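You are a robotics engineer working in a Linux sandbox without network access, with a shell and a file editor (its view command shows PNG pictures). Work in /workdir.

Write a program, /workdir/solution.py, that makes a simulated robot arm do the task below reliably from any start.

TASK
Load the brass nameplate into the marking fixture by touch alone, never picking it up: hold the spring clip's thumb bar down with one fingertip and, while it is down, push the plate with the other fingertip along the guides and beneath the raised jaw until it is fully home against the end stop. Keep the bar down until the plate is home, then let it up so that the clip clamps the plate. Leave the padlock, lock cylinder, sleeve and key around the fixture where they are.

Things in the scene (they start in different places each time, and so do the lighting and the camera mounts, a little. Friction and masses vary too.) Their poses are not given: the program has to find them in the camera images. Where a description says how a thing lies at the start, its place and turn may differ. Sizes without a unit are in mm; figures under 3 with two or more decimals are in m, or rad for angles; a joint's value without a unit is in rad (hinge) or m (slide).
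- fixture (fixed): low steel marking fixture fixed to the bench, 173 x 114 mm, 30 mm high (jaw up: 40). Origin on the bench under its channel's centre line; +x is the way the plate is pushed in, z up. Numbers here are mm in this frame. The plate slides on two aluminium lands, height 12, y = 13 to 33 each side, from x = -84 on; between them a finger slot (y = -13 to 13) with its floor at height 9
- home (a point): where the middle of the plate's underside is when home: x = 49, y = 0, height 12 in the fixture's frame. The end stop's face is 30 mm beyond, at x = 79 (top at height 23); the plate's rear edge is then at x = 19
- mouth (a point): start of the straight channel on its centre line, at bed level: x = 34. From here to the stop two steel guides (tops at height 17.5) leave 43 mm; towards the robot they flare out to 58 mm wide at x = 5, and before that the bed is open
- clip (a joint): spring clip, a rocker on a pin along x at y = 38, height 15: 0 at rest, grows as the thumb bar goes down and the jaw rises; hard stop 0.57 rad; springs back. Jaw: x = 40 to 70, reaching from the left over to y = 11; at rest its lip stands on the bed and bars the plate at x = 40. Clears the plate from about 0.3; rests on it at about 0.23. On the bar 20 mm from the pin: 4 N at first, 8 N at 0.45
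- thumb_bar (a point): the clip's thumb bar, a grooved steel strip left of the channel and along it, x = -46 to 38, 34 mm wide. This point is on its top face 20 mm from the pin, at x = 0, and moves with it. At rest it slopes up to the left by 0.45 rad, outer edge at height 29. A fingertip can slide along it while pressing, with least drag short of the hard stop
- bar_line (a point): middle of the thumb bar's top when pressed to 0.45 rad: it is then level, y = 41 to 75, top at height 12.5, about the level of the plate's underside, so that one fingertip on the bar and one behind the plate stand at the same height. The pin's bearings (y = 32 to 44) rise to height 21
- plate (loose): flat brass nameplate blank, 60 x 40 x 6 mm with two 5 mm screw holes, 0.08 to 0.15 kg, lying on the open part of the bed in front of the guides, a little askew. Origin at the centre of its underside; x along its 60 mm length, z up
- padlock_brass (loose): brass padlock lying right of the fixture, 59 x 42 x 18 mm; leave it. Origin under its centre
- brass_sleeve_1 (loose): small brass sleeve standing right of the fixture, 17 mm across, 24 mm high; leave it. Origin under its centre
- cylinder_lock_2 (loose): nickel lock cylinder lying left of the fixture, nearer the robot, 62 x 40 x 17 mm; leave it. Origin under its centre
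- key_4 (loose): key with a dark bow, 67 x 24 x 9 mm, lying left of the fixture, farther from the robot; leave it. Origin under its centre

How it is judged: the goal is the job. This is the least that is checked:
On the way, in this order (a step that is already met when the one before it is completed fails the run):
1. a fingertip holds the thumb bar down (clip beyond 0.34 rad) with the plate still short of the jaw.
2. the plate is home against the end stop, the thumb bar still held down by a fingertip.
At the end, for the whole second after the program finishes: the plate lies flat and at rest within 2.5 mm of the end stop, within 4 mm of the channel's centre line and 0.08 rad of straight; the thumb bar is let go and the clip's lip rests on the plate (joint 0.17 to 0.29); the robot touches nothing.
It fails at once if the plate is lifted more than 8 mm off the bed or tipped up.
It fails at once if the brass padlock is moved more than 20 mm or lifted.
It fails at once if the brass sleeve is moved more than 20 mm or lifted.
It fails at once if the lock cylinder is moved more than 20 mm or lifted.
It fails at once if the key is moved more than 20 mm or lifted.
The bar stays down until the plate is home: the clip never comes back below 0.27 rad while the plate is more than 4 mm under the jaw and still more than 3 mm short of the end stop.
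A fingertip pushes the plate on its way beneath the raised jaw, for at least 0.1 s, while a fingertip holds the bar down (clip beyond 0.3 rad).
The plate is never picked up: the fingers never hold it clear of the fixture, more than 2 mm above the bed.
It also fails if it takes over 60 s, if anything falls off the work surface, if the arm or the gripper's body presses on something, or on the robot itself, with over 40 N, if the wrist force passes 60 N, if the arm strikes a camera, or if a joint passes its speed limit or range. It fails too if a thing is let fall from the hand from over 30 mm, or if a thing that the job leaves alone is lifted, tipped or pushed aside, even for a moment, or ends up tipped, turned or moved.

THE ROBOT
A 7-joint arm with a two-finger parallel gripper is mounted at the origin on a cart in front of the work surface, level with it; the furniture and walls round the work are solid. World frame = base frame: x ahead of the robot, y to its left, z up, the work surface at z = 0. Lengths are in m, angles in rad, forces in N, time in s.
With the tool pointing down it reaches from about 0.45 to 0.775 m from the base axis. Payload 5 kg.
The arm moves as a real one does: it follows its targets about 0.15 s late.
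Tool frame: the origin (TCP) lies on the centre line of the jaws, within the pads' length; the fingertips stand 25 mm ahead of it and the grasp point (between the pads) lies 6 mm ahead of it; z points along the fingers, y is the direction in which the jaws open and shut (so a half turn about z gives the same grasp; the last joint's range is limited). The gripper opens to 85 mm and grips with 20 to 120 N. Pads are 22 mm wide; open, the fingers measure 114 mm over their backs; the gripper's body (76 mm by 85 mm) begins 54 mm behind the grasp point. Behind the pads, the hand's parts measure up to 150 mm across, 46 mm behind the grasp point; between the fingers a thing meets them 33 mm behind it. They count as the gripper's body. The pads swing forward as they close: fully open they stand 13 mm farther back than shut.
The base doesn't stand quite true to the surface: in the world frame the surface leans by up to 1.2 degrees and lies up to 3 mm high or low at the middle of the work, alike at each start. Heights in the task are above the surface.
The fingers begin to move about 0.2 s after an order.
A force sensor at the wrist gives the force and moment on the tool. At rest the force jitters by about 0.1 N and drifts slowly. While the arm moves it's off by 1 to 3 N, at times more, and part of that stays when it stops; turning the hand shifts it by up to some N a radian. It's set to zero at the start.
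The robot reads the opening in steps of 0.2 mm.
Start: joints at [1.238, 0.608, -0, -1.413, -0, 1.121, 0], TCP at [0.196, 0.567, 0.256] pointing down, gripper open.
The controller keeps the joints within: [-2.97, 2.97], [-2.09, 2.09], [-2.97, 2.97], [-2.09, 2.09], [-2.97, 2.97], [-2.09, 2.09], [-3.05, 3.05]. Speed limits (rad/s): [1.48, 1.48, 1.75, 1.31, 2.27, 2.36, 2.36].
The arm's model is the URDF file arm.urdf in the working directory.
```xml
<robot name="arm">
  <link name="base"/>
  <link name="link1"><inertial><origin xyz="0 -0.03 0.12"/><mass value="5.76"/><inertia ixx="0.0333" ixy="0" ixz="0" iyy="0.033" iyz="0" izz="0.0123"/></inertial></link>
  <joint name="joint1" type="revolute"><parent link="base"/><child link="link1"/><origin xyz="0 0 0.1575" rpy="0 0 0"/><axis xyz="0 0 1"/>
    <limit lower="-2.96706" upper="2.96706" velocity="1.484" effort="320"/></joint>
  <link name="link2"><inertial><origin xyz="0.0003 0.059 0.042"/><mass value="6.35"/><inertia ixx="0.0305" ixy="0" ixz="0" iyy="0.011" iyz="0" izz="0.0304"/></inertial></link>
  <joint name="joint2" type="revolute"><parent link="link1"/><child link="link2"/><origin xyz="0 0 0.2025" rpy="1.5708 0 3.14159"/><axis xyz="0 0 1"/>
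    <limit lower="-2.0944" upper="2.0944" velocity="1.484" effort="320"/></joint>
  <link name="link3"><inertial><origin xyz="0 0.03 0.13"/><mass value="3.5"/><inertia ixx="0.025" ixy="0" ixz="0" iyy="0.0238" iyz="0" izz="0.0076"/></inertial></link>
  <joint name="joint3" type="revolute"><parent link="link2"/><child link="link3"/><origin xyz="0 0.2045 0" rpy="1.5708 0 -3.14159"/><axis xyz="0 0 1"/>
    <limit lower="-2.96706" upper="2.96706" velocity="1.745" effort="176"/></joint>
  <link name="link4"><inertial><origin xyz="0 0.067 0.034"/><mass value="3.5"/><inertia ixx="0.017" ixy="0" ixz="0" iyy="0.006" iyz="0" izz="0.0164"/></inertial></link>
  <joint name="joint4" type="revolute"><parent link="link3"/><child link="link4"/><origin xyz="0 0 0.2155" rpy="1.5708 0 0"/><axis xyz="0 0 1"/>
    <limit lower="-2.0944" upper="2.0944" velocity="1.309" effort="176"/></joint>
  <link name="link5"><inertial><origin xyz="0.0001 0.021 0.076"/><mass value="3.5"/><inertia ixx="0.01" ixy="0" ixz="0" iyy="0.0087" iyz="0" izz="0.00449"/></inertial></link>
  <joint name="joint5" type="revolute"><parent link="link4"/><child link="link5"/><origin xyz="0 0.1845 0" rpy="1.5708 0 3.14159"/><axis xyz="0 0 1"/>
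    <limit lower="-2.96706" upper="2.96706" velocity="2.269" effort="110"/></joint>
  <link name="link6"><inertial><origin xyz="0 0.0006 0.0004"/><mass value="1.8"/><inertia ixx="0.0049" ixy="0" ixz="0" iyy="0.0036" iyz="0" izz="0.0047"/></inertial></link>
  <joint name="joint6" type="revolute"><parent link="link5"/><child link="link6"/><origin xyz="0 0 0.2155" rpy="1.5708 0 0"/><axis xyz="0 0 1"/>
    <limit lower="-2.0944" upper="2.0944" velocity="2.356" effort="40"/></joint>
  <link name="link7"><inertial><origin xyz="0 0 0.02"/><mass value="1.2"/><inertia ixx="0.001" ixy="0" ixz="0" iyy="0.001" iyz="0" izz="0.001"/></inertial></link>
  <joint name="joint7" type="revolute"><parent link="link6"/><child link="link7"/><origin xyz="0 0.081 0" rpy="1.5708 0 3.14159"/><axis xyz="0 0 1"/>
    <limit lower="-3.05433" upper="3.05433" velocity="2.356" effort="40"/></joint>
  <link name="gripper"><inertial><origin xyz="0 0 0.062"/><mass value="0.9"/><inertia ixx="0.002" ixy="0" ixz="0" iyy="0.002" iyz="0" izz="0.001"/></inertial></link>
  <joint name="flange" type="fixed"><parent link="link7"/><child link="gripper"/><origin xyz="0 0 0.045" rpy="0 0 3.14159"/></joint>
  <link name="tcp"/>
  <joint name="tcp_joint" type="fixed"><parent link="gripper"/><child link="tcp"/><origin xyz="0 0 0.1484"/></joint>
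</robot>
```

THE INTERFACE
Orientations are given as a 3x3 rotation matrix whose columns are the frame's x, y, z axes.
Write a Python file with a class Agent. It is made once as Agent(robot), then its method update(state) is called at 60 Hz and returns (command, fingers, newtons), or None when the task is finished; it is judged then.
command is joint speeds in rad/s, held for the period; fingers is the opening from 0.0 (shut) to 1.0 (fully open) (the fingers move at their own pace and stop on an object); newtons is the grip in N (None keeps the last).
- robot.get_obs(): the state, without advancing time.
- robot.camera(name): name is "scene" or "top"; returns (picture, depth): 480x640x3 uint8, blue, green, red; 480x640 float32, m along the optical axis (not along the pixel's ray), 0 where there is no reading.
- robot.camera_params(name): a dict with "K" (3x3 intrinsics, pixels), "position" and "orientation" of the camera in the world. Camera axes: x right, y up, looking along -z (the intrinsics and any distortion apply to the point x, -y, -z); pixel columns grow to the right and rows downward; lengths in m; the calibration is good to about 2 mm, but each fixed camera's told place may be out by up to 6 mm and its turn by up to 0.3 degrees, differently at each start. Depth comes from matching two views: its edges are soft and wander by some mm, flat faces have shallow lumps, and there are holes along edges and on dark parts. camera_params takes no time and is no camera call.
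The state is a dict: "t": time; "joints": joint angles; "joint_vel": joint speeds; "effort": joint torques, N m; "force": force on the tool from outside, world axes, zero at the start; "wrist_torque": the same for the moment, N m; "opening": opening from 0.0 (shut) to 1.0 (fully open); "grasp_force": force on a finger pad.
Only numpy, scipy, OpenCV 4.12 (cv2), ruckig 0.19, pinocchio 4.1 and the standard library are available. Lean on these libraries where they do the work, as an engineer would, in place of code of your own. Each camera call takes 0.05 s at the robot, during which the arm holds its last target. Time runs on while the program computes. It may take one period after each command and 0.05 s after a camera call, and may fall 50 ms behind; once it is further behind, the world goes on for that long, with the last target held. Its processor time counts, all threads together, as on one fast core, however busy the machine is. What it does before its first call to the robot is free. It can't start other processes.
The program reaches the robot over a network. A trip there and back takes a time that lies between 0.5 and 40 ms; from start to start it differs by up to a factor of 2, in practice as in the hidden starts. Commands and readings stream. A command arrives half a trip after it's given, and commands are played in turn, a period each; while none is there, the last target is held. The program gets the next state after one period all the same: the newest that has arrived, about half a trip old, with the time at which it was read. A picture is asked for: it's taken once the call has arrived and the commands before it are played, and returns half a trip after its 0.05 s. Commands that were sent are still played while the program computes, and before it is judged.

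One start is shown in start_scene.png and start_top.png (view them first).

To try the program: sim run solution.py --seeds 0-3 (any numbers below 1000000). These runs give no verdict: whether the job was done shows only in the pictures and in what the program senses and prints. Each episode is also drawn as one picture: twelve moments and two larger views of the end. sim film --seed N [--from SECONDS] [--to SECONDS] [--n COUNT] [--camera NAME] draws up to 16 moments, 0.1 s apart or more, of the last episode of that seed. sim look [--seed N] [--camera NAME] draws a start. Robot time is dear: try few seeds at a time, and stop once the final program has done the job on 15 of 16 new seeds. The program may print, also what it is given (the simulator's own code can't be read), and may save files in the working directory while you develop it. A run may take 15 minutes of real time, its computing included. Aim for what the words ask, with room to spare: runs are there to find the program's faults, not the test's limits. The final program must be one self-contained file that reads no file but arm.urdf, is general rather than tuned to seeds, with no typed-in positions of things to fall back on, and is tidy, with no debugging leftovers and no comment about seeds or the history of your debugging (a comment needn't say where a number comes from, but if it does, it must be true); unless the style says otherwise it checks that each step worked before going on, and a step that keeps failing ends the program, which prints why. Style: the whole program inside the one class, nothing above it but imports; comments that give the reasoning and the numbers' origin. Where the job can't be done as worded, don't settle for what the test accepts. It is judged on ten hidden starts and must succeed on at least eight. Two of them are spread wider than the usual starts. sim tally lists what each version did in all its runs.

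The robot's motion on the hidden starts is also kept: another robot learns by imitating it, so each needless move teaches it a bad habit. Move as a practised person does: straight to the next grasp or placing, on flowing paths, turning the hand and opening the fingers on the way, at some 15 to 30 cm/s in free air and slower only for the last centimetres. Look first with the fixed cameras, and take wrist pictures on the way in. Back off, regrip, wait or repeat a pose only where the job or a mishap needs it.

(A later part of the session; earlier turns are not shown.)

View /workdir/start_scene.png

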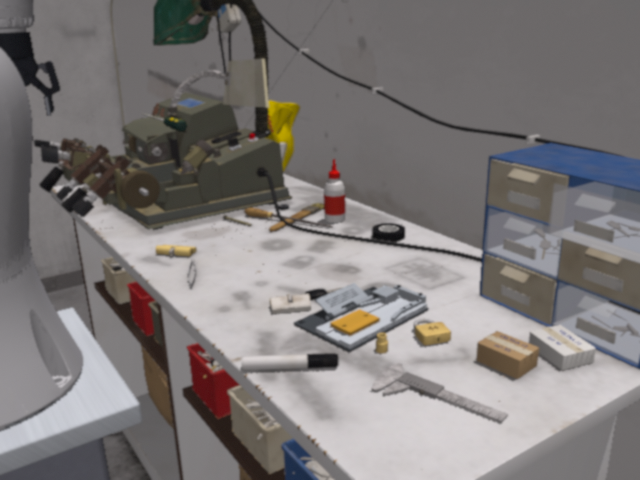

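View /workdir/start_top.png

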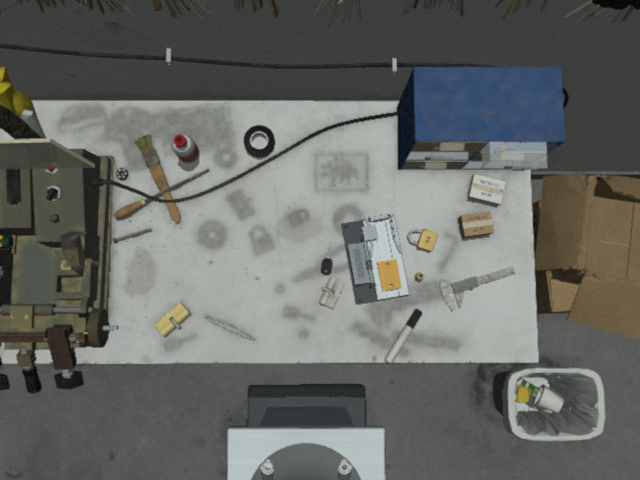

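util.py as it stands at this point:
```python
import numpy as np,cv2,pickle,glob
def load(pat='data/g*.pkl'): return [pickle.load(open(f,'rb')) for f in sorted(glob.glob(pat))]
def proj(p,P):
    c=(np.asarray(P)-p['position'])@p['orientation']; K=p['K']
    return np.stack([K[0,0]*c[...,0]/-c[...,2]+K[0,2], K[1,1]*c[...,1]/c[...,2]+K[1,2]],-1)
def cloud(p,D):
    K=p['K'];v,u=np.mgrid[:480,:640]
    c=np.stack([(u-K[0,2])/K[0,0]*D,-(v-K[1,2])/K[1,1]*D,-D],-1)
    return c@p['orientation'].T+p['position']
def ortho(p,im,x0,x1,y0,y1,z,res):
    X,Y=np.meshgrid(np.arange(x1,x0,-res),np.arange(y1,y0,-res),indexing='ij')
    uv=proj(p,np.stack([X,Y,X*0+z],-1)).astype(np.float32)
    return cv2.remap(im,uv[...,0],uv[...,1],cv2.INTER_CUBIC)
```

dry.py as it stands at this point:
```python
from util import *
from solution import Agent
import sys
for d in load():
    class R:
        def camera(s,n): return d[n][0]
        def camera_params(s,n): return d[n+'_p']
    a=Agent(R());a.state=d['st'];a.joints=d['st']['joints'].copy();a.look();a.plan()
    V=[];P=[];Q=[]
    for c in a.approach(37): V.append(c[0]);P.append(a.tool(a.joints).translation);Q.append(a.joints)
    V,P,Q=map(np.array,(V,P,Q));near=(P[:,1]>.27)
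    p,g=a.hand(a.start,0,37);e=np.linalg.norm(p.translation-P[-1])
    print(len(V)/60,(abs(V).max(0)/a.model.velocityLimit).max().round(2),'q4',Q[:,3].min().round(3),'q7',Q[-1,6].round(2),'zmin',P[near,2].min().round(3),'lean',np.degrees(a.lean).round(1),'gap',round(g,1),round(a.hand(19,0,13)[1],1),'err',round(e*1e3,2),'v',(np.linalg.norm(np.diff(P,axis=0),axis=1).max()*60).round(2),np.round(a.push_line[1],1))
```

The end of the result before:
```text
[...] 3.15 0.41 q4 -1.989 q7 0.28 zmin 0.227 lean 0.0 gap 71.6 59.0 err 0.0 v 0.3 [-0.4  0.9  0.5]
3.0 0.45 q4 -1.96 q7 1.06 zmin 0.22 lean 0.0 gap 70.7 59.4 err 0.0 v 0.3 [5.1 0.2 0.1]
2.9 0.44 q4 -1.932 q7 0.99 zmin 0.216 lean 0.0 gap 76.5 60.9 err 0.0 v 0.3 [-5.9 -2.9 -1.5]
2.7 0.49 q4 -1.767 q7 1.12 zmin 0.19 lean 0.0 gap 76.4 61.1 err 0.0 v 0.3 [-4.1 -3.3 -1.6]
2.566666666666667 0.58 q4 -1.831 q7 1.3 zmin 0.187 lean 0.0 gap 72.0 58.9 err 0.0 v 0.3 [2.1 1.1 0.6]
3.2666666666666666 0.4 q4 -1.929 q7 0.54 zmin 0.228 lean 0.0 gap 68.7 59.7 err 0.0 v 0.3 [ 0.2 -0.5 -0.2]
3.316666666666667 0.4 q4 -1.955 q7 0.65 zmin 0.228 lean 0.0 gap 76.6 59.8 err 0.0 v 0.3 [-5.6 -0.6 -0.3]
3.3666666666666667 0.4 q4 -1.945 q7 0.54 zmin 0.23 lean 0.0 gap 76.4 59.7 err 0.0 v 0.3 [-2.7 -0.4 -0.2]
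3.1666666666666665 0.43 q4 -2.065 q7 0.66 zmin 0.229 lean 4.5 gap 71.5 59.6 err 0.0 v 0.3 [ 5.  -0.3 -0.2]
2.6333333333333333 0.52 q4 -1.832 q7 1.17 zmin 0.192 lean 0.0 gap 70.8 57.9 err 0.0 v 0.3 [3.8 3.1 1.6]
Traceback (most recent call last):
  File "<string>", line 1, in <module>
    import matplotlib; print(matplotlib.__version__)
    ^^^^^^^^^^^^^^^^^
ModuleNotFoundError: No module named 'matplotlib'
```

```bash
cd /workdir; cat > plot.py <<'E'
import numpy as np,cv2,pickle,sys,glob,os
fs=sorted(glob.glob('data/r*.pkl'),key=os.path.getmtime)[-int(sys.argv[1]):]
rows=[]
for f in fs:
    L=pickle.load(open(f,'rb'))['log'];L=L[np.argmax(L[:,3]<60):];t=L[:,0]-L[0,0]
    im=np.full((400,1800,3),255,np.uint8);sx=1750/max(t[-1],1)
    for v in range(-20,21,2): y=200-v*10;cv2.line(im,(0,y),(1800,y),(150,150,150) if v%10==0 else (235,235,235));cv2.putText(im,str(v),(0,y),0,.35,(0,0,0))
    for v in np.arange(0,t[-1],.5): cv2.line(im,(int(25+v*sx),0),(int(25+v*sx),400),(225,225,225))
    for y,c in((L[:,4],(0,0,255)),(L[:,5],(0,160,0)),(L[:,6],(255,0,0)),(L[:,1]/5,(0,150,255)),(L[:,3]-25,(0,0,0)),(L[:,10]-L[:,11],(255,0,255))):
        cv2.polylines(im,[np.c_[25+t*sx,200-np.nan_to_num(y)*10].astype(np.int32)],False,c,1,cv2.LINE_AA)
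    cv2.putText(im,f+' Fx red Fy green Fz blue x/5 orange z-25 black gap err magenta',(300,15),0,.5,(0,0,0));rows.append(im)
cv2.imwrite('t.png',np.vstack(rows))
E
cat solution.py wrap.txt > dev.py; sim run dev.py --seeds 3 && python plot.py 1
```

View /workdir/t.png

```text
seed 3: ran (11.7 s, 0.11 s of it while the program computed)
  peaks (forces smoothed over 0.04 s; joint_speed as a share of its limit): {'wrist_N': 22.03, 'joint_speed': 0.41}
  printed:
    felt True [-80.19092813  -1.71059227  28.21499558] [-45.25897604  -1.15317378  -0.04752001] 0.0
    hit True [18.84582879 -1.17613708 13.36471759]
    log 394741 fixture [ 0.504 -0.063 -0.002] plate [-45.26  -1.15  -0.05] lean 0.0
seed 3 drawn, picture: /workdir/pics/film_22_3.png
1 run
```

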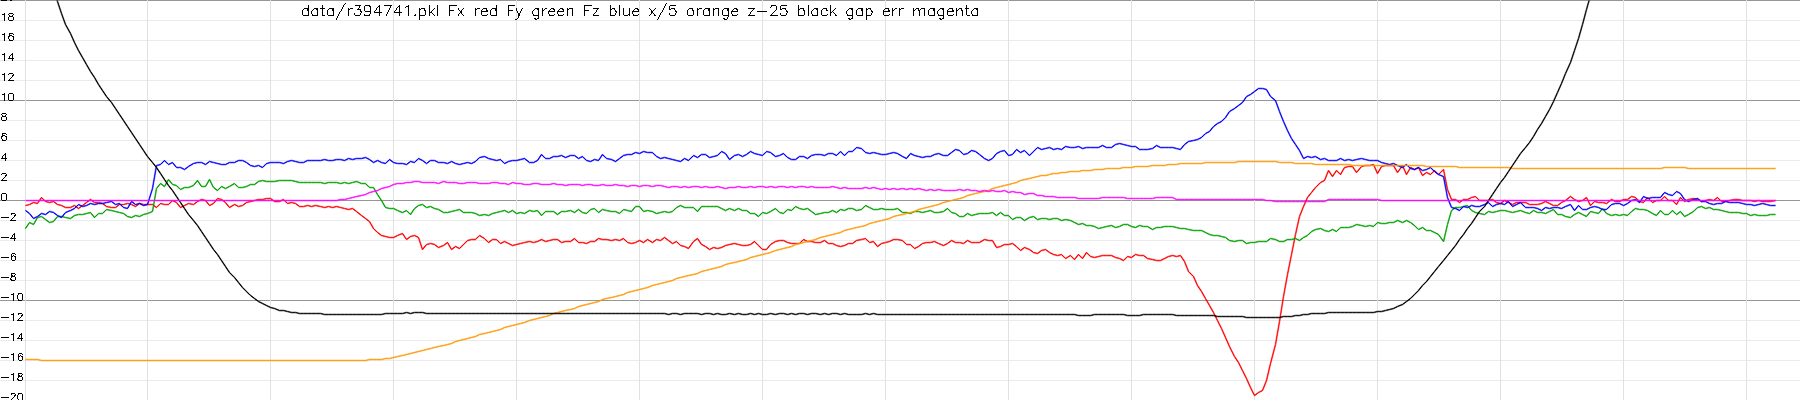

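View /workdir/pics/film_22_3.png

```bash
cd /workdir; python - <<'E'
import numpy as np,pickle
L=pickle.load(open('data/r394741.pkl','rb'))['log'];np.set_printoptions(precision=2,suppress=True,linewidth=200,threshold=100000)
i=np.argmax(L[:,3]<33);print(L[i:i+16,:12]);i=np.argmax(L[:,1]>16.8);print(L[i:i+85:2,:12])
E
```

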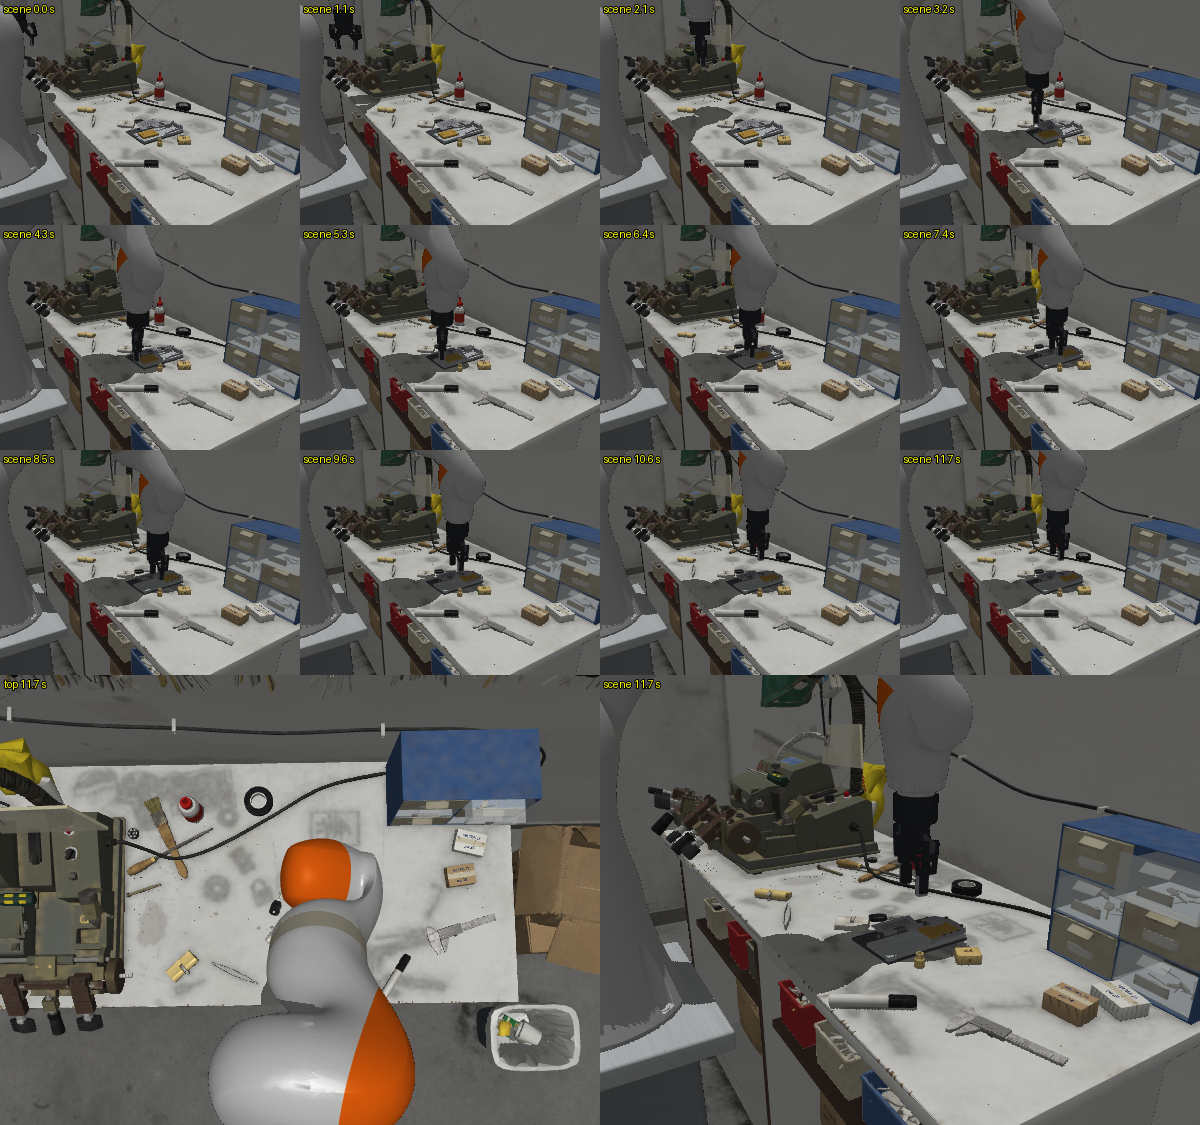

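```text
[[  3.62 -80.2   -1.72  32.92  -0.45  -1.39  -0.7  -80.23   0.    26.98  76.55  76.6 ]
 [  3.63 -80.2   -1.72  32.33  -0.35  -1.68  -0.87 -80.23   0.    26.4   76.55  76.6 ]
 [  3.65 -80.2   -1.72  31.73  -0.44  -1.72  -0.15 -80.23   0.    25.82  76.55  76.6 ]
 [  3.67 -80.2   -1.72  31.14  -0.61  -1.55  -0.48 -80.23   0.    25.23  76.55  76.6 ]
 [  3.68 -80.2   -1.72  30.55  -0.33  -1.61  -0.36 -80.23   0.    24.65  76.55  76.6 ]
 [  3.7  -80.2   -1.72  29.97  -0.46  -1.44  -0.55 -80.23   0.    24.07  76.55  76.6 ]
 [  3.72 -80.2   -1.72  29.38  -0.46  -1.38  -0.45 -80.23   0.    23.48  76.55  76.6 ]
 [  3.73 -80.2   -1.72  28.79  -0.44  -1.1    1.19 -80.23   0.    22.9   76.55  76.6 ]
 [  3.75 -80.19  -1.71  28.21  -0.78   1.1    3.45 -80.23   0.    22.32  76.55  76.6 ]
 [  3.77 -80.19  -1.67  27.64  -0.32   1.63   3.52 -80.23   0.    21.73  76.55  76.6 ]
 [  3.78 -80.17  -1.63  27.06  -0.46   1.31   3.93 -80.23   0.    21.15  76.55  76.6 ]
 [  3.8  -80.16  -1.61  26.48  -0.43   2.05   3.5  -80.23   0.    20.57  76.55  76.6 ]
 [  3.82 -80.15  -1.6   25.91  -0.09   1.58   3.71 -80.23   0.    19.98  76.55  76.6 ]
 [  3.83 -80.14  -1.59  25.32  -0.23   1.44   3.25 -80.23   0.    19.4   76.55  76.6 ]
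 [  3.85 -80.13  -1.59  24.74  -0.73   1.08   3.26 -80.23   0.    18.82  76.55  76.6 ]
 [  3.87 -80.12  -1.59  24.16  -0.54   1.29   3.07 -80.23   0.    18.23  76.55  76.6 ]]
[[  7.77  16.82  -1.16  13.5   -5.58  -2.61   5.05  18.63   0.    13.51  60.67  60.49]
 [  7.8   17.09  -1.17  13.51  -5.97  -2.93   5.2   18.9    0.    13.51  60.67  60.47]
 [  7.83  17.35  -1.18  13.51  -6.02  -2.8    5.21  19.16   0.    13.51  60.67  60.46]
 [  7.87  17.61  -1.18  13.51  -5.69  -2.7    5.25  19.43   0.    13.51  60.67  60.46]
 [  7.9   17.9   -1.11  13.49  -5.64  -2.78   5.16  19.7    0.    13.51  60.52  60.46]
 [  7.93  18.16  -1.12  13.49  -6.1   -2.8    5.51  19.96   0.    13.51  60.52  60.46]
 [  7.97  18.34  -1.13  13.48  -7.69  -3.01   5.98  20.23   0.    13.51  60.52  60.46]
 [  8.    18.48  -1.14  13.45  -9.17  -3.07   6.21  20.5    0.    13.51  60.52  60.46]
 [  8.03  18.61  -1.15  13.43 -10.53  -3.47   6.87  20.76   0.    13.51  60.52  60.46]
 [  8.07  18.73  -1.16  13.39 -12.05  -3.57   7.68  21.03   0.    13.51  60.52  60.46]
 [  8.1   18.85  -1.18  13.36 -13.72  -3.76   8.23  21.29   0.    13.51  60.52  60.46]
 [  8.13  18.96  -1.19  13.33 -15.62  -4.11   9.11  21.4    0.    13.51  60.52  60.46]
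 [  8.17  19.06  -1.2   13.3  -17.1   -4.09   9.73  21.06   0.    13.51  60.52  60.46]
 [  8.2   19.16  -1.21  13.27 -18.75  -4.24  10.58  20.2    0.    13.51  60.52  60.46]
 [  8.23  19.21  -1.22  13.25 -19.21  -4.15  11.19  19.06   0.    13.51  60.52  60.46]
 [  8.27  19.2   -1.23  13.24 -18.09  -4.1   11.02  17.96   0.    13.51  60.52  60.55]
 [  8.3   19.09  -1.26  13.26 -14.43  -3.96   9.91  17.17   0.    13.51  60.52  60.62]
 [  8.33  18.83  -1.28  13.31  -9.63  -4.15   7.84  16.88   0.    13.51  60.52  60.64]
 [  8.37  18.59  -1.26  13.39  -5.44  -3.95   6.16  16.85   0.    13.51  60.52  60.65]
 [  8.4   18.34  -1.24  13.49  -1.67  -4.     4.93  16.85   0.    13.51  60.52  60.65]
 [  8.43  18.09  -1.23  13.56   0.27  -3.51   4.36  16.85   0.    13.51  60.52  60.65]
 [  8.47  17.96  -1.21  13.64   1.25  -2.95   4.33  16.85   0.    13.51  60.52  60.65]
 [  8.5   17.78  -1.19  13.67   1.92  -3.03   4.2   16.85   0.    13.51  60.52  60.65]
 [  8.53  17.64  -1.26  13.73   2.39  -2.98   3.95  16.85   0.    13.51  60.67  60.65]
 [  8.57  17.56  -1.26  13.75   2.52  -2.72   4.15  16.85   0.    13.51  60.67  60.65]
 [  8.6   17.5   -1.25  13.76   3.38  -2.76   4.1   16.83   0.    13.53  60.67  60.65]
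 [  8.63  17.48  -1.25  13.77   2.77  -2.46   4.09  16.77   0.    13.67  60.67  60.65]
 [  8.67  17.43  -1.24  13.77   3.4   -2.66   4.06  16.71   0.    14.05  60.67  60.66]
 [  8.7   17.41  -1.23  13.78   3.51  -2.63   3.98  16.66   0.    14.75  60.67  60.66]
 [  8.73  17.35  -1.22  13.84   3.35  -2.32   3.73  16.6    0.    15.73  60.67  60.67]
 [  8.77  17.3   -1.21  14.01   3.43  -2.29   3.58  16.54   0.    16.86  60.67  60.67]
 [  8.8   17.25  -1.21  14.34   2.75  -2.06   3.45  16.49   0.    18.02  60.67  60.68]
 [  8.83  17.18  -1.2   14.86   2.58  -2.05   3.59  16.43   0.    19.19  60.67  60.68]
 [  8.87  17.1   -1.19  15.56   3.03  -2.53   3.01  16.37   0.    20.35  60.67  60.69]
 [  8.9   17.04  -1.2   16.41   2.48  -2.7    2.97  16.32   0.    21.52  60.67  60.69]
 [  8.93  16.97  -1.21  17.37   2.51  -3.05   3.27  16.26   0.    22.69  60.67  60.7 ]
 [  8.97  16.89  -1.23  18.39   2.51  -3.5    2.58  16.2    0.    23.85  60.67  60.7 ]
 [  9.    16.76  -1.25  19.45   1.01  -2.42   0.21  16.15   0.    25.02  60.67  60.71]
 [  9.03  16.51  -1.16  20.47   0.06  -0.72  -0.87  16.09   0.    26.19  60.67  60.71]
 [  9.07  16.36  -1.09  21.55   0.08  -0.69  -0.69  16.03   0.    27.35  60.67  60.72]
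 [  9.1   16.28  -1.07  22.67   0.27  -1.03  -0.53  15.98   0.    28.52  60.67  60.72]
 [  9.13  16.21  -1.06  23.81  -0.04  -1.35  -0.65  15.92   0.    29.69  60.67  60.73]
 [  9.17  16.16  -1.06  24.97  -0.03  -1.15  -0.27  15.86   0.    30.85  60.67  60.73]]
```

```bash
cd /workdir; cat > solution.py <<'E'
import cv2
import numpy as np
import pinocchio as pin
import ruckig
from scipy.interpolate import BPoly
from scipy.ndimage import map_coordinates
from scipy.optimize import minimize


class Agent:
    """Loads the nameplate in one stroke: one fingertip holds the thumb bar down, the other pushes.

    The plate's rear edge starts some 25 mm short of the bar's rear end, so the hand comes down turned, the bar
    finger leading, and squares up and narrows as it pushes. The top camera gives the places in the plane; the
    bar's height, the end stop and the clamping are felt with the wrist sensor.

    Lengths are in mm and in the fixture's frame unless said otherwise; only the arm's poses are in m. The hand is
    steered by the pusher's corner: the leading corner of the right pad's tip, the one that meets the plate.
    """

    class Failed(Exception):
        """A step did not work; the text says why."""

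    DT = 1 / 60
    MM = 1e-3
    TRIES = 3

    HOME = 19.0  # x of the plate's rear edge when it is home
    # The bar's top is level at height 12.5 (clip at 0.45 rad). 1 mm above that, with the finger about 30 mm from
    # the pin, the clip stands at 0.42: between the 0.34 asked for and the hard stop at 0.57. The pusher is then
    # 1.5 mm clear of the lands and covers 4.5 mm of the plate's 6 mm edge.
    PRESSED = 13.5
    PAD_WIDTH, PAD_THICKNESS = 22.0, 8.0  # the thickness as seen in the scene camera
    TO_WRIST = np.array([0, 0, -0.2744])  # m, from the TCP to where the last three axes meet (URDF)

    # mm/s. The arm is 0.15 s late and gives by about 1 mm per 6 N (measured), so running into something adds
    # roughly 1 N per mm/s before the arm can be called back.
    FREE_SPEED, TOUCH_SPEED, PUSH_SPEED, SEAT_SPEED = 300.0, 35.0, 35.0, 10.0
    # N. The spring takes 80 N mm to move: 2.3 N at the bar's outer edge. The sensor's jitter in motion is 0.3 N.
    BAR_STEP = 1.4

    def __init__(self, robot):
        cv2.setNumThreads(1)
        self.robot = robot
        self.model = pin.buildModelFromUrdf("arm.urdf")
        self.data = self.model.createData()
        self.tcp = self.model.getFrameId("tcp")
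        self.forces = []
        self.steps = self.job()

    def update(self, state):
        self.state = state
        self.forces.append(state["force"])
        try:
            return next(self.steps, None)
        except self.Failed as reason:
            print("Stopped:", reason)
            return None

    # ------------------------------------------------------------------ the job

    def job(self):
        """Yields one command per period."""
        self.joints = self.state["joints"].copy()
        for _ in range(self.TRIES):
            self.trail = [self.joints]
            self.look()
            self.plan()
            yield from self.approach(self.bar_height() + 8)
            if (yield from self.press()):
                break
            yield from self.retrace()
        else:
            raise self.Failed("the thumb bar did not give way under the fingertip where it was seen")
        trouble = yield from self.push()
        clamped = yield from self.release()
        if trouble:
            raise self.Failed(trouble)
        if not clamped:
            raise self.Failed("the bar did not come to rest where it should with the lip on the plate")
        print("The plate is home and clamped.")

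    def press(self):
        """Feels for the bar on the way down, corrects the fixture's height by it and presses; True if that worked."""
        expected = self.bar_height()
        # The camera's heights are good to 3 mm; the search allows 5, and the arm trails its target by 6.
        felt = yield from self.glide([self.start, 0, expected - 13], self.TOUCH_SPEED, [0, 0, -self.TOUCH_SPEED],
                                     until=lambda: self.corner()[2] < expected + 4 and self.step() > self.BAR_STEP)
        if not felt:
            yield from self.glide(self.motion.current_position, self.TOUCH_SPEED)
            return False
        self.unloaded = self.force(5, 12)
        # A step shows in its third reading, on average 2.5 periods after the touch.
        self.height_error = self.corner()[2] + 2.5 * self.DT * self.TOUCH_SPEED - expected
        yield from self.glide([self.start, 0, self.PRESSED + self.height_error], self.TOUCH_SPEED)
        # The spring alone gives 3 to 7 N; much more means that a finger has landed on something solid.
        return self.BAR_STEP < self.load()[2] < 14

    def push(self):
        """Slides the plate to the end stop with the bar held down. Returns what went wrong, or None."""
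        side, height = 0.0, self.PRESSED + self.height_error
        for _ in range(self.TRIES):
            # Sliding takes about 5 N, most of it the fingertip's drag on the bar.
            blocked = yield from self.glide([self.HOME - 4, side, height], self.PUSH_SPEED, [self.SEAT_SPEED, 0, 0],
                                            until=lambda: self.load()[0] < -15)
            if not blocked:
                drag = self.force(0, 12)[0]
                blocked = yield from self.glide([self.HOME + 9, side, height], self.SEAT_SPEED,
                                                until=lambda: self.force(0, 2)[0] < drag - 7)
            x, sideways = self.corner()[0], self.load()[1]
            # Take the load off briskly, bar still down: a pad pressed against the plate would lift it on rising.
            yield from self.glide([x - 2.5, side, height], 120, acceleration=2000)
            if not blocked:
                return "the end stop was not felt: the finger is not behind the plate"
            if x > self.HOME - 3:
                return None
            if abs(x - (40 - 60)) < 3:  # the plate's nose is at the jaw, x = 40: raise the jaw further
                height -= 1
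            else:  # wedged between the guides: give way to the side
                side += 1.5 * np.sign(sideways)
            yield from self.glide([x - 4, side, height], self.PUSH_SPEED)
        return f"the plate keeps sticking {self.HOME - x:.0f} mm short of the end stop"

    def release(self):
        """Lets the bar up and lifts the hand clear; True if the clip's lip came down on the plate."""
        x, side, _ = self.motion.current_position

        def height():
            return self.corner()[2] - self.height_error

        felt = yield from self.glide([x, side, 34 + self.height_error], self.TOUCH_SPEED, [0, 0, self.TOUCH_SPEED],
                                     until=lambda: height() > 17 and self.step() < -self.BAR_STEP)
        # With the lip on the plate (0.23 rad) the bar leaves the finger at height 20, with the lip on the bed at 28.
        clamped = felt and height() < 25
        yield from self.glide([x, side, 75], 200, acceleration=600)
        return clamped

    # ------------------------------------------------------------------ seeing

    def look(self):
        """Finds the fixture's frame in the world and the plate's pose (x, y, turn) in that frame."""
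        self.camera = self.robot.camera_params("top")
        for tries_left in reversed(range(self.TRIES)):
            picture, depth = self.robot.camera("top")
            grey = cv2.GaussianBlur(picture.astype(np.float32).mean(axis=2), (0, 0), 0.6)
            try:
                self.calibrate(grey, depth)
                fixture = self.find_fixture(grey)
                self.plate = self.find_plate(picture, fixture)
                break
            except self.Failed:
                if not tries_left:
                    raise
        origin = np.r_[self.turn(-self.base[2]) @ (fixture[:2] - self.base[:2]),
                       self.bench @ [*fixture[:2], 1] - self.base_height]
        slope = pin.rpy.rpyToMatrix(self.bench[1], -self.bench[0], 0)
        self.frame = pin.SE3(slope @ pin.rpy.rpyToMatrix(0, 0, fixture[2] - self.base[2]), origin * self.MM)

    def calibrate(self, grey, depth):
        """Finds the bench's plane and the arm's own base, both as the camera's told pose has them.

        The told pose misplaces things by up to 10 mm, too much for a 43 mm channel. It misplaces the base by as
        much, and the base is the world's origin, so measuring from it leaves an error of about 1 mm.
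        """
        x, y, z = self.point_cloud(depth).T
        level = np.abs(z) < 30
        on_bench = level & (x > 360) & (x < 800) & (np.abs(y) < 400)
        on_mount = level & (x < 130) & (np.abs(y) < 140) & (np.hypot(x, y) > 135)
        if on_bench.sum() < 1000 or on_mount.sum() < 20:
            raise self.Failed("the top camera gives no depth on the bench or on the arm's mount")
        basis, height = np.c_[x, y, np.ones_like(x)][on_bench], z[on_bench]
        flat = np.ones(len(height), bool)
        for band in (12, 8, 7, 7):  # mm; narrows until the things on the bench drop out of the fit
            bench = np.linalg.lstsq(basis[flat], height[flat], rcond=None)[0]
            flat = np.abs(height - basis @ bench) < band
        # The mount's top is at z = 0. Of the height it is seen at, about half is the camera's place and half an
        # offset in its depth (measured on pictures of the bench); only the first half bears on the picture's scale.
        self.base_height = np.median(z[on_mount]) / 2
        self.bench = bench - [0, 0, self.base_height]

        # The bench's front edge runs along y and is long enough to show the camera's turn, at most 0.3 degrees.
        front, found = self.fit_outline(grey, [self.outline([(0, 300), (0, -450)], 0)], self.bench,
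                                        [(d, 0, 0) for d in range(200, 450, 2)], [(1, 0, 0), (0, 0, 0.003)])
        yaw = front[2] if found > 0.6 and abs(front[2]) < np.radians(0.45) else 0.0
        # The arm's round foot and the rim of its mounting plate; sizes measured in the top camera's pictures.
        arc = np.linspace(1.05, -1.05, 120)
        foot = self.outline(121.1 * np.c_[np.cos(arc), np.sin(arc)], 0)
        rim = self.outline([(65, -158.3), (149.4, -158.3), (149.4, 158.3), (65, 158.3)], 0)
        shifts = range(-16, 17, 2)
        self.base, found = self.fit_outline(grey, [foot, rim], np.array([0, 0, self.base_height]),
                                            [(dx, dy, yaw) for dx in shifts for dy in shifts], np.eye(2, 3))
        if found < 0.4:
            raise self.Failed("the arm's mount is not seen in the top picture")

    def find_fixture(self, grey):
        """Pose of the fixture: roughly from a sketch of its light and dark areas, then from its edges."""
        def detail(image):  # ratios of brightness to the surroundings, which a shadow leaves as they are
            return np.log(image + 5) - cv2.GaussianBlur(np.log(image + 5), (0, 0), 3)

        x, y = np.mgrid[-98:99:4, -46:91:4]
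        sketch = np.full(x.shape, 190, np.float32)  # bench; the grey levels are typical of the pictures
        sketch[(np.abs(x) < 86) & (y > -35) & (y < 79)] = 75  # steel base
        sketch[(np.abs(x) < 84) & (np.abs(y) < 33)] = 200  # aluminium bed
        sketch[(x > -46) & (x < 38) & (y > 41) & (y < 72)] = 135  # thumb bar
        sketch, sketch_corner = detail(sketch), np.array([x[0, 0], y[0, 0]])
        x, y = np.mgrid[-320:321:4, -400:401:4]
        area = np.dstack([x, y, np.full(x.shape, 10.0)])
        middle = np.array([600.0, 0.0])  # of the arm's reach
        smooth = cv2.GaussianBlur(grey, (0, 0), 0.8)
        matches = []
        for yaw in np.arange(-0.9, 0.91, 0.06):
            view = detail(self.rectify(smooth, area, np.r_[middle, yaw]))
            _, likeness, _, (col, row) = cv2.minMaxLoc(cv2.matchTemplate(view, sketch, cv2.TM_CCOEFF_NORMED))
            matches.append((likeness, *(middle + self.turn(yaw) @ (area[row, col, :2] - sketch_corner)), yaw))
        _, *rough = max(matches)

        # The bed's and the bar's sizes are the task's; the base's outline is measured in the pictures.
        edges = [self.outline([(-58, 33), (-84, 33), (-84, -33), (0, -33)], 12),
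                 self.outline([(84, 33), (72, 33)], 12),
                 self.outline([(-46, 68), (-46, 50)], 22.5),
                 self.outline([(38, 50), (38, 68)], 22.5),
                 self.outline([(-86, 36), (-86, 79), (-50, 79)], 4),
                 self.outline([(42, 79), (86, 79), (86, 36)], 4)]
        guesses = [np.add(rough, (dx, dy, da)) for dx in (-2, 0, 2) for dy in (-2, 0, 2) for da in (-0.03, 0, 0.03)]
        pose, found = self.fit_outline(grey, edges, self.bench, guesses, np.diag([1, 1, 0.01]))
        if found < 0.7:
            raise self.Failed("the fixture is not seen in the top picture")
        return pose

    def find_plate(self, picture, fixture):
        """Pose of the plate in the fixture's frame. It is the only yellowish thing on the bed, in any light."""
        blue, green, red = cv2.split(cv2.GaussianBlur(picture.astype(np.float32), (0, 0), 0.6))
        warm = (red + green) / 2
        yellow = np.maximum(warm - blue, 0)
        x, y = np.mgrid[-100:80, -36:37]
        bed = np.dstack([x, y, np.full(x.shape, 18.0)])
        saturation = self.rectify(255 * yellow / (warm + 10), bed, fixture).astype(np.uint8)
        _, brass = cv2.threshold(saturation, 0, 1, cv2.THRESH_OTSU)
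        _, _, stats, centres = cv2.connectedComponentsWithStats(brass)
        if len(stats) < 2:
            raise self.Failed("no brass is seen on the fixture's bed")
        col, row = centres[1 + np.argmax(stats[1:, cv2.CC_STAT_AREA])]
        centre = fixture[:2] + self.turn(fixture[2]) @ (bed[0, 0, :2] + [row, col])
        rim = self.outline([(-30, -20), (30, -20), (30, 20), (-30, 20), (-30, -20)], 18)
        guesses = [(*centre, fixture[2] + askew) for askew in np.arange(-0.4, 0.41, 0.04)]
        pose, found = self.fit_outline(yellow, [rim], self.bench, guesses, np.diag([1, 1, 0.02]))
        if found < 0.7:
            raise self.Failed("the plate is not seen on the fixture's bed")
        return np.r_[self.turn(-fixture[2]) @ (pose[:2] - fixture[:2]), pose[2] - fixture[2]]

    def fit_outline(self, image, outlines, plane, guesses, steps):
        """Pose that lays the outlines on the image's edges, and the share of them that then lies on an edge.

        The best guess is refined along the rows of steps. Contrast counts only logarithmically above 5 grey
        levels, so that a part lying in shadow is not outvoted by the shadow's own hard edge.
        """
        probes = np.concatenate(outlines, axis=1)
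        steps = np.array(steps, float)

        def contrast(pose):
            uv = self.pixels(probes, pose, plane)
            bright, dark = map_coordinates(image, [uv[..., 1], uv[..., 0]], order=1, mode="nearest")
            return (bright - dark) / 5

        def cost(pose):
            return -np.arcsinh(contrast(pose)).mean()

        guess = min(np.array(guesses, float), key=cost)
        n = len(steps)
        best = minimize(lambda u: cost(guess + u @ steps), np.zeros(n), method="Nelder-Mead",
                        options={"initial_simplex": np.eye(n + 1, n, -1), "xatol": 0.05, "fatol": 1e-3})
        pose = guess + best.x @ steps
        return pose, np.mean(contrast(pose) > 1)

    @staticmethod
    def outline(corners, height):
        """Probe pairs every 2 mm (a pixel) along a polyline, 1.5 mm to its left (bright) and to its right (dark)."""
        pairs = []
        for a, b in zip(np.array(corners[:-1], float), np.array(corners[1:], float)):
            length = np.linalg.norm(b - a)
            left = 1.5 * np.array([a[1] - b[1], b[0] - a[0]]) / length
            along = np.linspace(a, b, max(1, round(length / 2)), endpoint=False)
            pairs.append(np.stack([along + left, along - left]))
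        pairs = np.concatenate(pairs, axis=1)
        return np.dstack([pairs, np.full(pairs.shape[:2], height)])

    def pixels(self, points, pose, plane):
        """(Column, row) of the points (x, y, height) of a thing at pose (x, y, turn) on the plane z = ax + by + c."""
        xy = points[..., :2] @ self.turn(pose[2]).T + pose[:2]
        z = xy @ plane[:2] + plane[2] + points[..., 2]
        world = np.concatenate([xy, z[..., None]], axis=-1) * self.MM
        seen = (world - self.camera["position"]) @ self.camera["orientation"] * [1, -1, -1]
        image = seen @ self.camera["K"].T
        return image[..., :2] / image[..., 2:]

    def rectify(self, image, grid, pose):
        """The image sampled at a grid of points that lies at pose on the bench."""
        uv = self.pixels(grid, pose, self.bench).astype(np.float32)
        return cv2.remap(image, uv, None, cv2.INTER_LINEAR, borderMode=cv2.BORDER_REPLICATE)

    def point_cloud(self, depth):
        """World points, in mm, of every other row and column."""
        rows, cols = 2 * np.array(np.nonzero(depth[::2, ::2]))
        rays = np.c_[cols, rows, np.ones_like(rows)] @ np.linalg.inv(self.camera["K"]).T
        seen = rays * [1, -1, -1] * depth[rows, cols, None]
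        return (seen @ self.camera["orientation"].T + self.camera["position"]) / self.MM

    @staticmethod
    def turn(angle):
        c, s = np.cos(angle), np.sin(angle)
        return np.array([[c, -s], [s, c]])

    # ------------------------------------------------------------------ planning

    def plan(self):
        """Lays out both fingertips' tracks for the plate as it lies."""
        x, y, askew = self.plate
        rear_x, rear_y = x - 30 * np.cos(askew), y - 30 * np.sin(askew)
        # The pusher brings the rear edge's middle onto the centre line by the time the nose is at the mouth
        # (x = 34), and stands off that middle by just enough to straighten the plate meanwhile. Pushed at a point
        # 30 mm behind its centre, with its friction acting about 22 mm from the centre, the plate's turn away from
        # the line of push grows e-fold every (30^2 + 22^2) / 30 = 46 mm. The guides take out what is left.
        run = max(34 - 60 - rear_x, 20)
        growth = np.exp(run / 46)
        offset = np.clip(30 * (askew * growth / (growth - 1) + rear_y / run), -6, 6)
        self.push_track = [rear_x, min(rear_x + run, self.HOME - 1), self.HOME], [rear_y + offset, offset, offset / 2]
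        self.start = rear_x - 5  # room to come down behind the plate

        # The track of the bar finger's outer leading corner. From (-27, 64) its tip lies across the bar's outer
        # edge, whose height does not depend on just where it is touched, and well clear of the bearings (y < 44).
        # At (33, 66) it is still wholly on the bar. The gripper's widest useful span, 84 mm and a pad, limits it.
        pusher = np.array([self.start, rear_y + offset])
        span = np.array([max(-27, self.start + 14), 64]) - pusher
        self.bar_track = pusher + span * min(1, (84 + self.PAD_THICKNESS) / np.linalg.norm(span)), np.array([33, 66])

        # Within 0.419 m of the base axis the wrist would fold the elbow to its limit (2.07 of 2.09 rad). For a near
        # fixture the hand starts leaning forward about the line through its fingertips, which keeps them level.
        for lean in np.radians(np.arange(0, 20, 0.5)):
            self.lean = lean
            pose, _ = self.hand(self.start, 0, self.PRESSED)
            if np.hypot(*pose.act(self.TO_WRIST)[:2]) > 0.419:
                return
        raise self.Failed("the fixture stands too near the base for the elbow")

    def hand(self, x, side, height):
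        """Tool pose and finger gap with the pusher's corner at x and height, both tracks shifted left by side."""
        within = np.clip(x, self.start, self.HOME)
        done = (within - self.start) / (self.HOME - self.start)
        pusher = np.array([within, np.interp(within, *self.push_track)])
        span = (1 - done) * self.bar_track[0] + done * self.bar_track[1] - pusher
        gap = np.linalg.norm(span) - self.PAD_THICKNESS
        rotation = pin.rpy.rpyToMatrix(np.pi, self.lean * (1 - done), -np.arctan2(span[0], span[1]))
        tcp = np.array([x, pusher[1] + side, height]) - rotation @ self.corner_in_tool(gap)
        return self.frame * pin.SE3(rotation, tcp * self.MM), gap

    def corner_in_tool(self, gap):
        """The pusher's corner in the tool frame.

        Shut, the tips are 25 mm ahead of the TCP. They swing on links 57.5 mm long that stand straight at a gap of
        11 mm (a Robotiq 2F-85's linkage), which gives the stated 13 mm less at full opening.
        """
        ahead = np.sqrt(57.5 ** 2 - (np.array([gap, 0]) - 11) ** 2 / 4)
        return np.array([self.PAD_WIDTH / 2, gap / 2, 25 + ahead[0] - ahead[1]])

    def bar_height(self):
        """Height of the pusher's corner at which the other fingertip should first touch the bar at rest."""
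        pose, _ = self.hand(self.start, 0, 0)
        back = -(self.frame.rotation.T @ pose.rotation)[:, 0]
        x, y, z = (np.r_[self.bar_track[0], 0] + np.linspace(0, self.PAD_WIDTH, 100)[:, None] * back).T
        # At rest the bar slopes by 0.45 rad up to its outer edge at y = 72.4, height 28.9.
        over = (x > -46) & (y < 72.4)
        if not over.any():
            raise self.Failed("the plate lies too far from the thumb bar for the fingers to span")
        return np.max((28.9 - (72.4 - y) * np.tan(0.45) - z)[over])

    # ------------------------------------------------------------------ feeling

    def corner(self):
        """Where the pusher's corner is now."""
        point = self.tool(self.state["joints"]).act(self.corner_in_tool(85 * self.state["opening"]) * self.MM)
        return self.frame.actInv(point) / self.MM

    def force(self, newest, oldest):
        """Median wrist force, in the fixture's axes, over the readings from newest to oldest periods ago."""
        return np.median(self.forces[-1 - oldest:len(self.forces) - newest], axis=0) @ self.frame.rotation

    def load(self):
        """Force on the fingers, counted from just before they touched the bar."""
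        return self.force(0, 2) - self.unloaded

    def step(self):
        """Sudden change of the upward force; the sensor's slow errors of some N cancel in it."""
        return self.force(0, 4)[2] - self.force(5, 11)[2]

    # ------------------------------------------------------------------ moving

    def approach(self, height):
        """One sweep to the top of the press, turning the hand on the way; it arrives descending at touch speed."""
        first, (last, gap) = self.tool(self.joints), self.hand(self.start, 0, height)
        # A Bezier curve for the wrist in (azimuth, radius, z), so it never comes nearer the base than at its ends.
        # It stays high over the key machine beside the start, and its last three points make it end straight down.
        a, b = (np.array([np.arctan2(y, x), np.hypot(x, y), z])
                for x, y, z in (first.act(self.TO_WRIST), last.act(self.TO_WRIST)))
        controls = np.array([a, [(a[0] + b[0]) / 2, b[1], a[2] + 0.03], b + [0, 0, 0.14], b + [0, 0, 0.05], b])
        curve = BPoly(controls[:, None], [0, 1])

        def wrist(u):
            azimuth, radius, z = curve(u).T
            return np.array([radius * np.cos(azimuth), radius * np.sin(azimuth), z]).T

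        knots = np.linspace(0, 1, 400)
        length = np.r_[0, np.cumsum(np.linalg.norm(np.diff(wrist(knots), axis=0), axis=1))] / self.MM
        twist = pin.log3(first.rotation.T @ last.rotation)
        progress = ruckig.InputParameter(1)
        progress.current_position = [0.0]
        for (along,) in self.profile(progress, [length[-1]], self.FREE_SPEED, [self.TOUCH_SPEED], 500):
            turned = np.sin(np.pi / 2 * min(1, along / (length[-1] - 40)))  # complete 40 mm before the end
            rotation = first.rotation @ pin.exp3(twist * turned)
            position = wrist(np.interp(along, length, knots)) - rotation @ self.TO_WRIST
            yield self.command(pin.SE3(rotation, position), gap)
        self.motion = ruckig.InputParameter(3)
        self.motion.current_position = [self.start, 0, height]
        self.motion.current_velocity = [0, 0, -self.TOUCH_SPEED]

    def glide(self, goal, speed, end_velocity=(0, 0, 0), until=lambda: False, acceleration=400):
        """Moves on to goal (x, side, height) from the present motion; True if until() cut it short."""
        for position in self.profile(self.motion, goal, speed, end_velocity, acceleration):
            yield self.command(*self.hand(*position))
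            if until():
                return True
        return False

    def retrace(self):
        """Goes back the way it came, out of the top camera's view."""
        for joints in self.trail[::-1]:
            speed, self.joints = (joints - self.joints) / self.DT, joints
            yield speed, self.opening, None

    def profile(self, motion, goal, speed, end_velocity, acceleration):
        """Positions, one per period, of a jerk-limited move; motion is kept up to date for the next one."""
        n = len(goal)
        motion.target_position, motion.target_velocity = list(goal), list(end_velocity)
        motion.max_velocity = [speed] * n
        motion.max_acceleration, motion.max_jerk = [acceleration] * n, [10 * acceleration] * n
        generator, output = ruckig.Ruckig(n, self.DT), ruckig.OutputParameter(n)
        result = ruckig.Result.Working
        while result == ruckig.Result.Working:
            result = generator.update(motion, output)
            output.pass_to_input(motion)
            yield output.new_position

    def command(self, pose, gap):
        """The command that takes the arm's target to pose in one period, within the joints' limits."""
        joints = self.joints.copy()
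        for _ in range(3):
            error = pin.log6(self.tool(joints).actInv(pose)).vector
            jacobian = pin.computeFrameJacobian(self.model, self.data, joints, self.tcp, pin.LOCAL)
            jacobian[:, 2] = 0  # the spare third joint stays put, with the elbow up
            joints += np.linalg.lstsq(jacobian, error, rcond=None)[0]
        joints = np.clip(joints, self.model.lowerPositionLimit + 0.01, self.model.upperPositionLimit - 0.01)
        speed = (joints - self.joints) / self.DT
        speed /= max(1, np.max(np.abs(speed) / (0.85 * self.model.velocityLimit)))
        self.joints = self.joints + speed * self.DT
        self.trail.append(self.joints)
        self.opening = min(1.0, gap / 85)
        return speed, self.opening, 120  # the full grip force holds the fingers at their gap under load

    def tool(self, joints):
        pin.framesForwardKinematics(self.model, self.data, joints)
        return self.data.oMf[self.tcp].copy()
E
cat > dry.py <<'E'
from util import *
from solution import Agent
import pinocchio as pin,time
from scipy.spatial import cKDTree
rng=np.random.default_rng(0);ds=load()
def mk(d,im=None):
    class R:
        def camera(s,n): return (d[n][0][0] if im is None else im),d[n][0][1]
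        def camera_params(s,n): return d[n+'_p']
    a=Agent(R());a.state=d['st'];a.joints=d['st']['joints'].copy();a.trail=[];a.look();return a
errs=[];fails=0
for d in ds:
    t=time.process_time();a=mk(d);t=time.process_time()-t;a.plan()
    print(a.frame.translation.round(4),a.plate.round(2),round(a.bar_height(),1),round(t,2))
    c=proj(d['top_p'],a.frame.translation);v,u=np.mgrid[:480,:640]
    for k in range(4):
        an=rng.uniform(0,6.28);o=c+rng.uniform(-30,30,2);s=(u-o[0])*np.cos(an)+(v-o[1])*np.sin(an)
        m=cv2.GaussianBlur(((s>0)&(s<rng.choice([40,80,200]))).astype(np.float32),(0,0),.7)
        im=np.clip(d['top'][0][0]*(1-.58*m[...,None])*rng.uniform(.7,1.1)+rng.normal(0,2,(480,640,3)),0,255).astype(np.uint8)
        try:
            b=mk(d,im);errs.append([*(b.frame.translation-a.frame.translation)[:2]*1e3,pin.log3(a.frame.rotation.T@b.frame.rotation)[2],*(b.plate-a.plate)])
        except Agent.Failed as e: fails+=1;print('   ',e)
print('shadow fails',fails,'max err',np.abs(errs).max(0).round(3))
d=ds[0];C=np.vstack([cloud(d[n+'_p'],d[n][0][1])[d[n][0][1]>0] for n in('top',)]);C=C[(C[:,2]>.045)&(C[:,0]>.25)&(C[:,0]<.85)&(np.hypot(C[:,0]-.196,C[:,1]-.567)>0)];T=cKDTree(C)
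a=mk(d)
for x,y,w in[(.43,0,0),(.43,-.05,.4),(.43,.05,-.5),(.43,-.1,-.5),(.45,.18,.4),(.5,.2,-.5),(.62,.18,0),(.62,-.15,.3),(.65,0,-.5)]:
  for pl in([-50,-7,.14],[-32,7,-.14]):
    a.frame=pin.SE3(pin.rpy.rpyToMatrix(.019,0,w),np.array([x,y,0]));a.plate=np.array(pl);a.joints=d['st']['joints'].copy()
    try:a.plan()
    except Agent.Failed as e: print(x,y,w,e);continue
    V=[];cl=1;Q=[];hb=a.bar_height()
    def gen():
        yield from a.approach(hb+8);yield from a.glide([a.start,0,13.5],35);yield from a.glide([19,0,13.5],35);yield from a.glide([19,0,75],200)
    for c in gen():
        V.append(c[0]);M=a.tool(a.joints);Q.append(a.joints)
        cl=min(cl,T.query([M.act(np.array(p)) for p in[(0,.05,.02),(0,-.05,.02),(0,.075,-.04),(0,-.075,-.04),(.04,0,-.06),(-.04,0,-.06)]])[0].min())
    print(x,y,w,pl,'lean',np.degrees(a.lean).round(1),'bar',a.bar_track[0].round(1),round(hb,1),'v',(np.abs(V)/a.model.velocityLimit).max().round(2),'q',np.abs(Q).max(0).round(2),'clear',round(cl,3))
E
OMP_NUM_THREADS=1 python dry.py
```

```text
[ 0.5429 -0.0333 -0.0006] [-4.278e+01 -1.100e+00 -1.000e-02] 28.8 0.58
[ 0.5042 -0.063  -0.0022] [-45.27  -1.15  -0.05] 28.9 0.56
[ 0.5758 -0.0776 -0.0024] [-36.22   2.81   0.04] 28.9 0.35
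[ 0.513  -0.0719 -0.0011] [-39.11   1.41  -0.07] 28.9 0.6
[ 0.5491 -0.0249 -0.0016] [-45.74  -1.59  -0.07] 28.9 0.62
[ 0.5564  0.0377 -0.0021] [-38.96  -1.63  -0.05] 28.9 0.47
[ 0.498  -0.0162 -0.0017] [-3.478e+01 -6.000e-02  2.000e-02] 28.9 0.37
    the arm's mount is not seen in the top picture
[ 0.601  -0.1081 -0.0023] [-38.74  -4.69   0.06] 28.9 0.45
[ 0.5474 -0.0492 -0.0021] [-37.71   2.53   0.07] 28.9 0.39
[ 0.4982  0.0025 -0.0012] [-3.593e+01 -1.800e+00 -2.000e-02] 28.9 0.4
[ 0.5132 -0.0418 -0.0032] [-38.73  -0.25   0.04] 28.9 0.58
[ 0.5028 -0.0297 -0.0036] [-44.28   3.03  -0.06] 28.8 0.63
[ 5.103e-01  1.280e-02 -5.000e-04] [-3.95e+01 -3.50e+00 -2.00e-02] 28.9 0.6
[0.5537 0.1075 0.0014] [-41.93  -2.53  -0.06] 28.8 0.63
[0.5191 0.1234 0.0038] [-4.27e+01  1.24e+00  1.00e-02] 28.9 0.37
[ 0.5209 -0.0866 -0.001 ] [-3.462e+01  1.200e-01 -2.000e-02] 28.9 0.34
[ 0.505  -0.1103 -0.0047] [-40.16  -3.31   0.06] 28.9 0.38
[ 0.5135 -0.1174 -0.0031] [-4.375e+01 -1.650e+00  2.000e-02] 28.9 0.6
[ 4.613e-01 -6.620e-02  4.000e-04] [-45.34   2.97  -0.08] 27.9 0.36
[0.5318 0.109  0.0026] [-42.92   2.39   0.06] 28.9 0.58
shadow fails 1 max err [0.234 0.351 0.005 0.401 0.294 0.008]
0.43 0 0 [-50, -7, 0.14] lean 14.5 bar [-28.8  61.7] 24.3 v 0.42 q [1.24 0.74 0.   2.07 0.3  1.12 0.64] clear 0.093
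0.43 0 0 [-32, 7, -0.14] lean 12.0 bar [-27.  64.] 26.0 v 0.42 q [1.24 0.73 0.   2.07 0.28 1.12 0.69] clear 0.093
0.43 -0.05 0.4 [-50, -7, 0.14] lean 11.5 bar [-28.8  61.7] 25.3 v 0.43 q [1.24 0.73 0.   2.07 0.11 1.12 0.32] clear 0.087
0.43 -0.05 0.4 [-32, 7, -0.14] lean 11.0 bar [-27.  64.] 26.2 v 0.43 q [1.24 0.72 0.   2.06 0.12 1.12 0.35] clear 0.087
0.43 0.05 -0.5 [-50, -7, 0.14] lean 18.5 bar [-28.8  61.7] 23.7 v 0.41 q [1.24 0.75 0.   2.07 0.65 1.12 1.  ] clear 0.084
0.43 0.05 -0.5 [-32, 7, -0.14] lean 8.0 bar [-27.  64.] 27.0 v 0.52 q [1.24 0.75 0.   2.07 0.37 1.12 1.25] clear 0.081
0.43 -0.1 -0.5 [-50, -7, 0.14] lean 12.5 bar [-28.8  61.7] 25.0 v 0.43 q [1.24 0.75 0.   2.07 0.39 1.12 0.92] clear 0.086
0.43 -0.1 -0.5 [-32, 7, -0.14] lean 8.0 bar [-27.  64.] 27.0 v 0.43 q [1.24 0.75 0.   2.07 0.3  1.12 1.03] clear 0.084
0.45 0.18 0.4 [-50, -7, 0.14] lean 1.0 bar [-28.8  61.7] 28.6 v 0.39 q [1.24 0.79 0.   2.06 0.08 1.12 0.7 ] clear 0.073
0.45 0.18 0.4 [-32, 7, -0.14] lean 0.0 bar [-27.  64.] 28.9 v 0.39 q [1.24 0.79 0.   2.05 0.05 1.12 0.75] clear 0.07
0.5 0.2 -0.5 [-50, -7, 0.14] lean 0.0 bar [-28.8  61.7] 28.9 v 0.74 q [1.24 0.88 0.   1.78 0.02 1.12 1.67] clear 0.069
0.5 0.2 -0.5 [-32, 7, -0.14] lean 0.0 bar [-27.  64.] 28.9 v 0.74 q [1.24 0.88 0.   1.73 0.02 1.12 1.67] clear 0.06
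0.62 0.18 0 [-50, -7, 0.14] lean 0.0 bar [-28.8  61.7] 28.9 v 0.41 q [1.24 1.05 0.   1.54 0.03 1.13 1.03] clear 0.036
0.62 0.18 0 [-32, 7, -0.14] lean 0.0 bar [-27.  64.] 28.9 v 0.42 q [1.24 1.05 0.   1.49 0.03 1.13 1.05] clear 0.032
0.62 -0.15 0.3 [-50, -7, 0.14] lean 0.0 bar [-28.8  61.7] 28.9 v 0.35 q [1.24 1.   0.   1.61 0.03 1.12 0.36] clear 0.047
0.62 -0.15 0.3 [-32, 7, -0.14] lean 0.0 bar [-27.  64.] 28.9 v 0.35 q [1.24 0.99 0.   1.61 0.03 1.12 0.38] clear 0.048
0.65 0 -0.5 [-50, -7, 0.14] lean 0.0 bar [-28.8  61.7] 28.9 v 0.42 q [1.24 1.06 0.   1.49 0.02 1.13 1.31] clear 0.049
0.65 0 -0.5 [-32, 7, -0.14] lean 0.0 bar [-27.  64.] 28.9 v 0.42 q [1.24 1.06 0.   1.43 0.02 1.14 1.32] clear 0.048
```

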